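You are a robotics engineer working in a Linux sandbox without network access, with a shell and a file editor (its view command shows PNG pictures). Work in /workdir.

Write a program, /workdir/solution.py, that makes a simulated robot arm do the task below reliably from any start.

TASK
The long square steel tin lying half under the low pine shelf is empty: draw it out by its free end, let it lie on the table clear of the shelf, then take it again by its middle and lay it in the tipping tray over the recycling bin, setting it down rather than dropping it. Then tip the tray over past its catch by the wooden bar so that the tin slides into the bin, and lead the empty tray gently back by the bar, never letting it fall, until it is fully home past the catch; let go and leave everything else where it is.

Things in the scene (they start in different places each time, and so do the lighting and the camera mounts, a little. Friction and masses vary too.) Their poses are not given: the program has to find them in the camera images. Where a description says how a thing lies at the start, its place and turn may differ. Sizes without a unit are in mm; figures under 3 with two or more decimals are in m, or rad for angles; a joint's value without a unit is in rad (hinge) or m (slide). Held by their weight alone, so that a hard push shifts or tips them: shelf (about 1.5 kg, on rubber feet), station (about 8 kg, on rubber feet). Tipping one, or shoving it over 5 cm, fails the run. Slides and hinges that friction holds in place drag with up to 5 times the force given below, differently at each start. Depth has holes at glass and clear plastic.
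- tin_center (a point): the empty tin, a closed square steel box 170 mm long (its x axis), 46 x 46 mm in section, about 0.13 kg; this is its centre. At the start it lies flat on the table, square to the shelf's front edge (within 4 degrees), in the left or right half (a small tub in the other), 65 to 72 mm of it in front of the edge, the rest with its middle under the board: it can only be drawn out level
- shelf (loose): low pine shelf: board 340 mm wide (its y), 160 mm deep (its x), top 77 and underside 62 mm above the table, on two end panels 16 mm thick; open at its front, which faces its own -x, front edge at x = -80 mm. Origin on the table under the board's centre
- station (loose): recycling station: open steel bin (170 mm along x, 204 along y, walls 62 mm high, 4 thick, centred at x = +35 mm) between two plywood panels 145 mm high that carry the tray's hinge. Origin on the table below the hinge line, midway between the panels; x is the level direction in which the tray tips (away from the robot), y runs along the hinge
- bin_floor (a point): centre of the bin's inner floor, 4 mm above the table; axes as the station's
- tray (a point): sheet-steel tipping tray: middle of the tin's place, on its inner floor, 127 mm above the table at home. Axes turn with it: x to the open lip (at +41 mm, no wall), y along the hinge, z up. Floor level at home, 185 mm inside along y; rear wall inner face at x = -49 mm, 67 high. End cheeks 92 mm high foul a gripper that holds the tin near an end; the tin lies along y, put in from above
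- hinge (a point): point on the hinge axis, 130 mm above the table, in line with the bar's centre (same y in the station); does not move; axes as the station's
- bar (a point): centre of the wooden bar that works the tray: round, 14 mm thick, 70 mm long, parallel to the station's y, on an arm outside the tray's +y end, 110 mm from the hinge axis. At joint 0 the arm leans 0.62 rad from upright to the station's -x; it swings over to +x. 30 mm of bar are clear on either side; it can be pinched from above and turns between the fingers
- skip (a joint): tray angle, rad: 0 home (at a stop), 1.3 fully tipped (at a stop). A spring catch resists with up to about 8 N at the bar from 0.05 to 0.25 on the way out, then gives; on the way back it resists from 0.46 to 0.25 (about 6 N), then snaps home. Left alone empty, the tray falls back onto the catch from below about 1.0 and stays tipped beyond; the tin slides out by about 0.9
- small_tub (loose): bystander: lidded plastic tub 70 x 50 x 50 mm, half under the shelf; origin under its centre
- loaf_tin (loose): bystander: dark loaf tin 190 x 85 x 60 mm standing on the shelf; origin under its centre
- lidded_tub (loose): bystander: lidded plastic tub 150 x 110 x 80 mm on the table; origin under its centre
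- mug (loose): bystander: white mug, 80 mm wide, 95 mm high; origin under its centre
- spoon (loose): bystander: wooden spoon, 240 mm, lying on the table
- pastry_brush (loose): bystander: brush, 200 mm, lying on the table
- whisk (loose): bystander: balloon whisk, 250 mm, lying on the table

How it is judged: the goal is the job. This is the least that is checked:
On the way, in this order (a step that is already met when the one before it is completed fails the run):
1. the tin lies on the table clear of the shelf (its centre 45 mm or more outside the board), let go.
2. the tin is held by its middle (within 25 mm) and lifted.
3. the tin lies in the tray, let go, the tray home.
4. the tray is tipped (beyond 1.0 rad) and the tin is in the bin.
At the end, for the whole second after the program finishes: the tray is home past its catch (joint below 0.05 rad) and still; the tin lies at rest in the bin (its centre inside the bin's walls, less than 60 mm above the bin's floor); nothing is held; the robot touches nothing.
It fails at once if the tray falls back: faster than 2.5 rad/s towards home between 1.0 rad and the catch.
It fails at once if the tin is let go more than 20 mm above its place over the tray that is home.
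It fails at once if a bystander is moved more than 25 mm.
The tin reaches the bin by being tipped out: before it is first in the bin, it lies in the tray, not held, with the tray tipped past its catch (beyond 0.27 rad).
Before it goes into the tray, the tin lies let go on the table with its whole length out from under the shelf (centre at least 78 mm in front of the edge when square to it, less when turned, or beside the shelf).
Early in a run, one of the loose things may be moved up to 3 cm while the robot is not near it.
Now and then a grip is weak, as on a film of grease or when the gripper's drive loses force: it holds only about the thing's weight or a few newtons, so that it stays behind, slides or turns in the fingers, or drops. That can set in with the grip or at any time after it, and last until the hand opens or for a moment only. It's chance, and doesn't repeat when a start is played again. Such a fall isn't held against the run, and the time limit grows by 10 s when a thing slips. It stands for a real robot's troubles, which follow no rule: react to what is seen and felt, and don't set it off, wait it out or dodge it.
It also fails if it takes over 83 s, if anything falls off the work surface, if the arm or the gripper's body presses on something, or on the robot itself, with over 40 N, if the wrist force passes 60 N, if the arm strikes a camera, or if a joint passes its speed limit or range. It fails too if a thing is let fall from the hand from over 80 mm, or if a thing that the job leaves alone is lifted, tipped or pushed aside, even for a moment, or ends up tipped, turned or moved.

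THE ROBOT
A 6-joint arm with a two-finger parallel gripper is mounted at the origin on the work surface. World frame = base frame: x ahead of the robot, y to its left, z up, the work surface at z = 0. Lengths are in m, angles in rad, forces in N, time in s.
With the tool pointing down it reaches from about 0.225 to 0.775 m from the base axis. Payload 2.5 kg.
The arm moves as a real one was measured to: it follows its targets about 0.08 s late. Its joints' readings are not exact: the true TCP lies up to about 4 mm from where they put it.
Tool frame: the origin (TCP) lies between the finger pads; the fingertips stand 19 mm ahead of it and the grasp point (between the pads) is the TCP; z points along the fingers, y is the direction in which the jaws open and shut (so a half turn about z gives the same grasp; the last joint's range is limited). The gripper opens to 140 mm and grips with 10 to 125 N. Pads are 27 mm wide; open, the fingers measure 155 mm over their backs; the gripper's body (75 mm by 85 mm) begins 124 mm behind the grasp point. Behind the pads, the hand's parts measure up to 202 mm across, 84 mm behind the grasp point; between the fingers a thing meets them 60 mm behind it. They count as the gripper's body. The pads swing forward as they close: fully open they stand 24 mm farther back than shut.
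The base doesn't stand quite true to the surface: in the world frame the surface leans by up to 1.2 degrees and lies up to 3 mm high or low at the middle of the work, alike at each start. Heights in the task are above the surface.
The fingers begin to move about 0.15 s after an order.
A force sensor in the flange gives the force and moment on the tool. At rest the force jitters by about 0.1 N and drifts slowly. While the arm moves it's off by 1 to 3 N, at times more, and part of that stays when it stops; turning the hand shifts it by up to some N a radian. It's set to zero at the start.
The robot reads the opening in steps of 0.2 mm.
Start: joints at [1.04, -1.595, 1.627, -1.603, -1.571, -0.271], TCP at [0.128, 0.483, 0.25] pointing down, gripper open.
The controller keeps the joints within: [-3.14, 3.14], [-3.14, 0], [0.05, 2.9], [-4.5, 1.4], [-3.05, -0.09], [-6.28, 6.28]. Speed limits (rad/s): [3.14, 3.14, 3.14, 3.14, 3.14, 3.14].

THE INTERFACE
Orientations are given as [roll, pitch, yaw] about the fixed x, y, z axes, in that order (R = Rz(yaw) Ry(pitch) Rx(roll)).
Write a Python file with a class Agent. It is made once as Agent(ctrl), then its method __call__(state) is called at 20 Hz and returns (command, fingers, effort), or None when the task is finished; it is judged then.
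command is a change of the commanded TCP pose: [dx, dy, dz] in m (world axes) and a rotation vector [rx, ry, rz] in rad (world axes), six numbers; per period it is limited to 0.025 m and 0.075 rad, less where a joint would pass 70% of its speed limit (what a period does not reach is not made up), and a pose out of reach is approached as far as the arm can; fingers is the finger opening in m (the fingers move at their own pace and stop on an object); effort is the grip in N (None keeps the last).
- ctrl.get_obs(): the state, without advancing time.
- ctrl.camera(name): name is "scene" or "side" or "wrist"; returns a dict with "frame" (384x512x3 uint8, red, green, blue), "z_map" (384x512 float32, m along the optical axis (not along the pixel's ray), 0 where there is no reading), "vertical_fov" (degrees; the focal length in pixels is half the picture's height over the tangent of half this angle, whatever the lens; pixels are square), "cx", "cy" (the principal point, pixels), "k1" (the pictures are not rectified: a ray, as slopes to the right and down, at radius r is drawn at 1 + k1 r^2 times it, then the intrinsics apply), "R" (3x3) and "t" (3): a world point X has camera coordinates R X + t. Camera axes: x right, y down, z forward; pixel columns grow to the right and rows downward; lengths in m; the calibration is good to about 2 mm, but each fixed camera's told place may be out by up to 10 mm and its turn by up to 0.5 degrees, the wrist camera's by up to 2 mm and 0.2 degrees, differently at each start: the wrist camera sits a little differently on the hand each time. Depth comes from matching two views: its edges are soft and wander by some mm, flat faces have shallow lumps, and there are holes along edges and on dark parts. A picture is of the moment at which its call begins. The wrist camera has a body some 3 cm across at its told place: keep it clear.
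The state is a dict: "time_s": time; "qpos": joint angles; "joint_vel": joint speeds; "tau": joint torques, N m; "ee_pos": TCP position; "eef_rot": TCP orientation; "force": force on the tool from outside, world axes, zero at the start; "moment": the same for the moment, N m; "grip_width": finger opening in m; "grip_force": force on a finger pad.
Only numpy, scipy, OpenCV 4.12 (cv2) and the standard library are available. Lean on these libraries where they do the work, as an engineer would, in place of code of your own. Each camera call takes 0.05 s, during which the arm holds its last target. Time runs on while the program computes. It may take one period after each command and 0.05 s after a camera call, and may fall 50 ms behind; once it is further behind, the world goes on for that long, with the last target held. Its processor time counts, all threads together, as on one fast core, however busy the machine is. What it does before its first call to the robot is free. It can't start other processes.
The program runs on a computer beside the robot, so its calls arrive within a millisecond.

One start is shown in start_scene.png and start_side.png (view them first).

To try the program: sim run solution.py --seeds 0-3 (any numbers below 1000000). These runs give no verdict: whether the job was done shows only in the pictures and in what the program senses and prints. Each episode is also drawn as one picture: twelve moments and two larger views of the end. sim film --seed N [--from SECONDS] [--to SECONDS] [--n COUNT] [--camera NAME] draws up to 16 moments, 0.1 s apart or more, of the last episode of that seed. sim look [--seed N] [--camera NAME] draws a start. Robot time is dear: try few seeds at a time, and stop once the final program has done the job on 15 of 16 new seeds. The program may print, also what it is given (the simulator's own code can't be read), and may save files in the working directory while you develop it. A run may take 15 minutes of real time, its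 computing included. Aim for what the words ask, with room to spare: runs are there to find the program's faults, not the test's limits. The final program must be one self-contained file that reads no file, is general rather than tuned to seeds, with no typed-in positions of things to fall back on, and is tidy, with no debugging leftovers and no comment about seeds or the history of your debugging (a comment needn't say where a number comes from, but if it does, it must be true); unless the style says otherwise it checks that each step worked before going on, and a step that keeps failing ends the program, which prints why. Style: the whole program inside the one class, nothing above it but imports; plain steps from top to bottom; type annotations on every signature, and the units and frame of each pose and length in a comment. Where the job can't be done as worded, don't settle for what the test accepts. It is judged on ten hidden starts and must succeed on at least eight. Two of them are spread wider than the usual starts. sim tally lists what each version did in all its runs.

View /workdir/start_scene.png

View /workdir/start_side.png

```bash
cd /workdir; ls -la; sim --help; sim run --help; sim film --help; sim look --help; nproc; python3 -V; python3 -c "import matplotlib; print(matplotlib.__version__)"
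```

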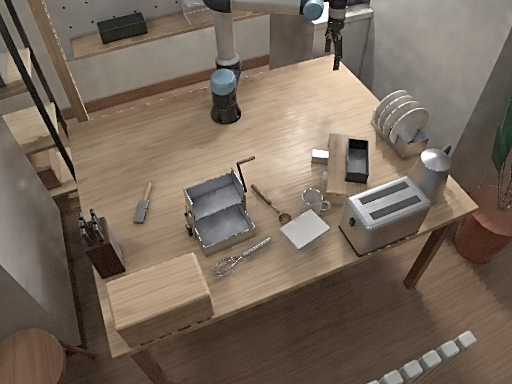

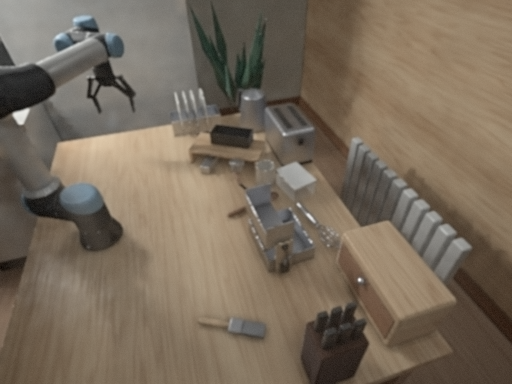

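```text
total 548
drwxr-xr-x  3 agent agent   4096 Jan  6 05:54 .
drwxr-xr-x 23 root  root    4096 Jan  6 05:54 ..
drwxr-xr-x  2 agent agent   4096 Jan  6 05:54 pics
-rw-r--r--  1 agent agent 298534 Jan  1  1970 start_scene.png
-rw-r--r--  1 agent agent 246769 Jan  1  1970 start_side.png
usage: sim [-h] {run,look,film,tally} ...

positional arguments:
  {run,look,film,tally}

options:
  -h, --help            show this help message and exit
usage: sim run [-h] [--seeds SEEDS] [--film] program

positional arguments:
  program

options:
  -h, --help     show this help message and exit
  --seeds SEEDS
  --film
usage: sim film [-h] [--seed SEED] [--from START] [--to STOP] [--n N]
                [--camera CAMERA]

options:
  -h, --help       show this help message and exit
  --seed SEED
  --from START
  --to STOP
  --n N
  --camera CAMERA
usage: sim look [-h] [--seed SEED] [--camera CAMERA]

options:
  -h, --help       show this help message and exit
  --seed SEED
  --camera CAMERA
4
Python 3.13.15
Traceback (most recent call last):
  File "<string>", line 1, in <module>
    import matplotlib; print(matplotlib.__version__)
    ^^^^^^^^^^^^^^^^^
ModuleNotFoundError: No module named 'matplotlib'
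```

```bash
cd /workdir; ls pics; for s in 0 1 2 3 4 5; do sim look --seed $s; done; sim look --seed 0 --camera wrist; ls pics; sim tally
```

```text
picture: /workdir/pics/look_1.png
picture: /workdir/pics/look_2.png
picture: /workdir/pics/look_3.png
picture: /workdir/pics/look_4.png
picture: /workdir/pics/look_5.png
picture: /workdir/pics/look_6.png
picture: /workdir/pics/look_7.png
look_1.png
look_2.png
look_3.png
look_4.png
look_5.png
look_6.png
look_7.png
no runs yet
```

```bash
cd /workdir; python3 -c "
import cv2,numpy as np
ims=[cv2.imread(f'pics/look_{i}.png') for i in range(1,8)]
print([i.shape for i in ims])
cv2.imwrite('m.png',np.vstack([np.hstack(ims[0:3]),np.hstack(ims[3:6])]))
"
```

View /workdir/m.png

View /workdir/pics/look_7.png

```text
[(384, 512, 3), (384, 512, 3), (384, 512, 3), (384, 512, 3), (384, 512, 3), (384, 512, 3), (384, 512, 3)]
```

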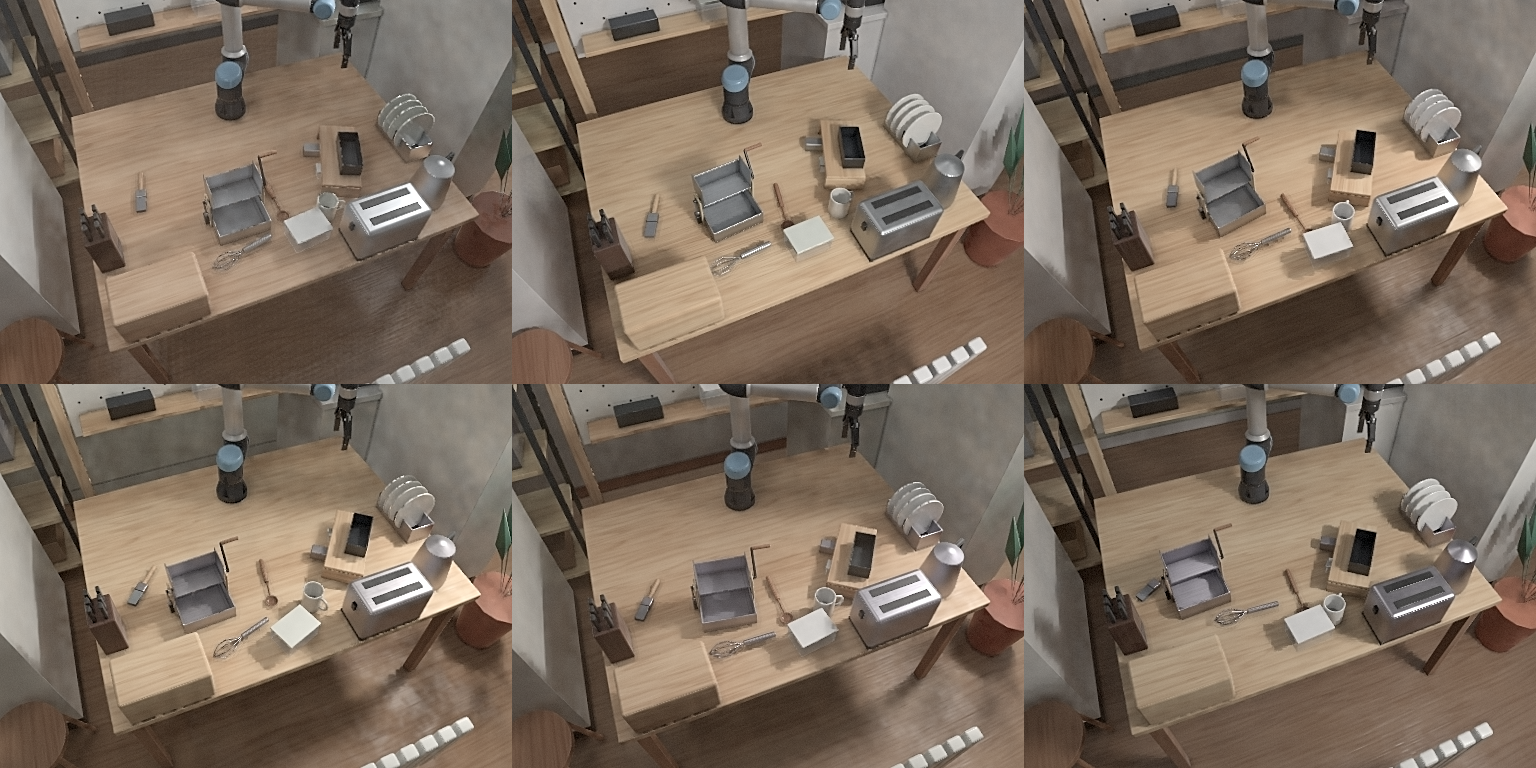

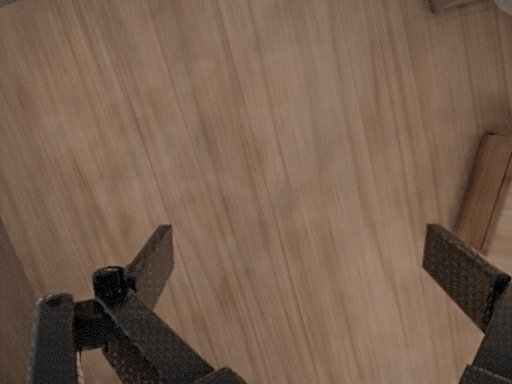

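```bash
cd /workdir; mkdir -p d; cat > cap0.py <<'E'
import numpy as np, pickle, time, os
class Agent:
    def __init__(s, ctrl):
        s.c=ctrl
    def __call__(s, st):
        print(st)
        d={n:s.c.camera(n) for n in ('scene','side','wrist')}
        for n in d: print(n,{k:v for k,v in d[n].items() if k not in('frame','z_map')}, -np.array(d[n]['R']).T@d[n]['t'])
        d['st']=st
        k=len([f for f in os.listdir('d') if f.startswith('s0_')])
        pickle.dump(d,open(f'd/s0_{k}.pk','wb'))
        return None
E
sim run cap0.py --seeds 0-1; ls d
```

```text
seed 0: ran (1.45 s)
  peaks (forces smoothed over 0.04 s; joint_speed as a share of its limit): {'wrist_N': 0.04, 'joint_speed': 0.0}
  printed:
    {'time_s': 0.0, 'qpos': array([ 1.039692, -1.5945  ,  1.6272  , -1.6035  , -1.5708  , -0.271308]), 'joint_vel': array([ 0.00134928, -0.00055256, -0.00226843, -0.00124442, -0.00163873,
           -0.0003071 ]), 'tau': array([ 4.60013837e-01, -2.25663159e+01, -2.37017190e+01, -2.69991993e+00,
            3.78454118e-02,  2.13164597e-02]), 'ee_pos': array([0.12844337, 0.48322946, 0.25019886]), 'eef_rot': array([ 3.14158813e+00, -2.55445470e-06,  1.31100000e+00]), 'force': array([0., 0., 0.]), 'moment': array([-4.76335004e-05, -6.70218568e-04,  4.05422182e-04]), 'grip_force': 0.0, 'grip_width': 0.14007}
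    scene {'vertical_fov': 49.77039596621687, 'cx': 254.47370324705074, 'cy': 189.70527908468569, 'k1': -0.10661755622985467, 'R': array([[ 0.36441807,  0.93123223,  0.00245222],
           [ 0.74611304, -0.29039783, -0.59915309],
           [-0.55723855,  0.22017185, -0.80063072]]), 't': array([-0.12290406, -0.37851578,  2.00892964])} [ 1.44665706 -0.43777769  1.38192328]
    side {'vertical_fov': 61.50035130676472, 'cx': 258.0732989087352, 'cy': 189.41297170046542, 'k1': 0.028218205105514354, 'R': array([[ 0.95246242, -0.30392704,  0.02106414],
           [-0.18550511, -0.63341217, -0.75125021],
           [ 0.24166753,  0.71163008, -0.65968131]]), 't': array([-0.61089214,  0.1451637 ,  1.21868224])} [ 0.31426448 -0.96096913  0.92586407]
    wrist {'vertical_fov': 53.326523015242124, 'cx': 259.54920155902414, 'cy': 188.81343387428254, 'k1': -0.02735600549252642, 'R': array([[ 9.66682410e-01, -2.55978727e-01,  9.90807212e-05],
           [-2.48306863e-01, -9.37616060e-01,  2.43351238e-01],
           [-6.21998405e-02, -2.35267964e-01, -9.69938227e-01]]), 't': array([0.01979146, 0.45410131, 0.58294047])} [0.12988322 0.56798609 0.45490817]
seed 1: ran (1.45 s)
  peaks (forces smoothed over 0.04 s; joint_speed as a share of its limit): {'wrist_N': 0.04, 'joint_speed': 0.0}
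  printed:
    {'time_s': 0.0, 'qpos': array([ 1.039704, -1.5945  ,  1.6272  , -1.6035  , -1.5708  , -0.271296]), 'joint_vel': array([-0.00016362,  0.00051392, -0.00194576, -0.00042495,  0.00257118,
            0.00160182]), 'tau': array([  0.47151369, -22.63585541, -23.6754724 ,  -2.69204449,
             0.09644609,   0.04948795]), 'ee_pos': array([0.12843757, 0.483231  , 0.25019886]), 'eef_rot': array([ 3.14158813e+00, -2.55450898e-06,  1.31100000e+00]), 'force': array([0., 0., 0.]), 'moment': array([0.00776821, 0.00517851, 0.00292715]), 'grip_force': 0.0, 'grip_width': 0.14007}
    scene {'vertical_fov': 49.77039596621687, 'cx': 254.47370324705074, 'cy': 189.70527908468569, 'k1': -0.10661755622985467, 'R': array([[ 0.3854692 ,  0.92270004,  0.00617524],
           [ 0.73160818, -0.30154635, -0.61140761],
           [-0.5622837 ,  0.24019666, -0.79129173]]), 't': array([-0.14492675, -0.3811397 ,  1.98678666])} [ 1.45184747 -0.4584269   1.3399911 ]
    side {'vertical_fov': 61.50035130676472, 'cx': 258.0732989087352, 'cy': 189.41297170046542, 'k1': 0.028218205105514354, 'R': array([[ 0.94474474, -0.32778297, -0.00396343],
           [-0.22229905, -0.63173664, -0.74262504],
           [ 0.24091599,  0.70247216, -0.66969571]]), 't': array([-0.60302791,  0.17006627,  1.21953373])} [ 0.31370783 -0.94691368  0.94062192]
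    wrist {'vertical_fov': 53.326523015242124, 'cx': 259.54920155902414, 'cy': 188.81343387428254, 'k1': -0.02735600549252642, 'R': array([[ 9.66682410e-01, -2.55978727e-01,  9.90807212e-05],
           [-2.48306863e-01, -9.37616060e-01,  2.43351238e-01],
           [-6.21998405e-02, -2.35267964e-01, -9.69938227e-01]]), 't': array([0.01979178, 0.45410179, 0.5829387 ])} [0.12988292 0.56798621 0.45490634]
2 run
s0_0.pk
s0_1.pk
```

```bash
cd /workdir; cat > u.py <<'E'
import numpy as np, cv2, pickle
def cloud(c):
    z=c['z_map']; h,w=z.shape
    f=h/2/np.tan(np.radians(c['vertical_fov'])/2)
    u,v=np.meshgrid(np.arange(w),np.arange(h))
    xd=(u-c['cx'])/f; yd=(v-c['cy'])/f
    x,y=xd.copy(),yd.copy()
    for _ in range(8):
        s=1+c['k1']*(x*x+y*y); x=xd/s; y=yd/s
    P=np.stack([x*z,y*z,z],-1)
    return (P-c['t'])@np.array(c['R']), z>0
def hmap(P,col=None,x0=-0.1,x1=1.0,y0=-0.6,y1=0.8,res=0.002,zmax=0.25,r=1):
    H=int((x1-x0)/res);W=int((y1-y0)/res)
    i=((x1-P[:,0])/res).astype(int); j=((y1-P[:,1])/res).astype(int)
    m=(i>=0)&(i<H)&(j>=0)&(j<W)&(P[:,2]<zmax+.05)&(P[:,2]>-0.03)
    o=np.argsort(P[m,2]); i=i[m][o]; j=j[m][o]; z=P[m,2][o]
    im=np.zeros((H,W,3),np.uint8)
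    if col is None:
        c=cv2.applyColorMap(np.clip((z+0.02)/(zmax+0.02)*255,0,255).astype(np.uint8)[:,None],cv2.COLORMAP_TURBO)[:,0]
    else: c=col[m][o][:,::-1]
    for a in range(r):
        for b in range(r):
            im[np.clip(i+a,0,H-1),np.clip(j+b,0,W-1)]=c
    im[i,j]=c
    return im
E
python3 -c "
from u import *
d=pickle.load(open('d/s0_0.pk','rb'))
o=[]
for n in ('scene','side'):
    P,m=cloud(d[n]); o.append(np.hstack([hmap(P[m],r=2),hmap(P[m],d[n]['frame'][m],r=2)]))
cv2.imwrite('m.png',np.vstack(o))
"
```

View /workdir/m.png

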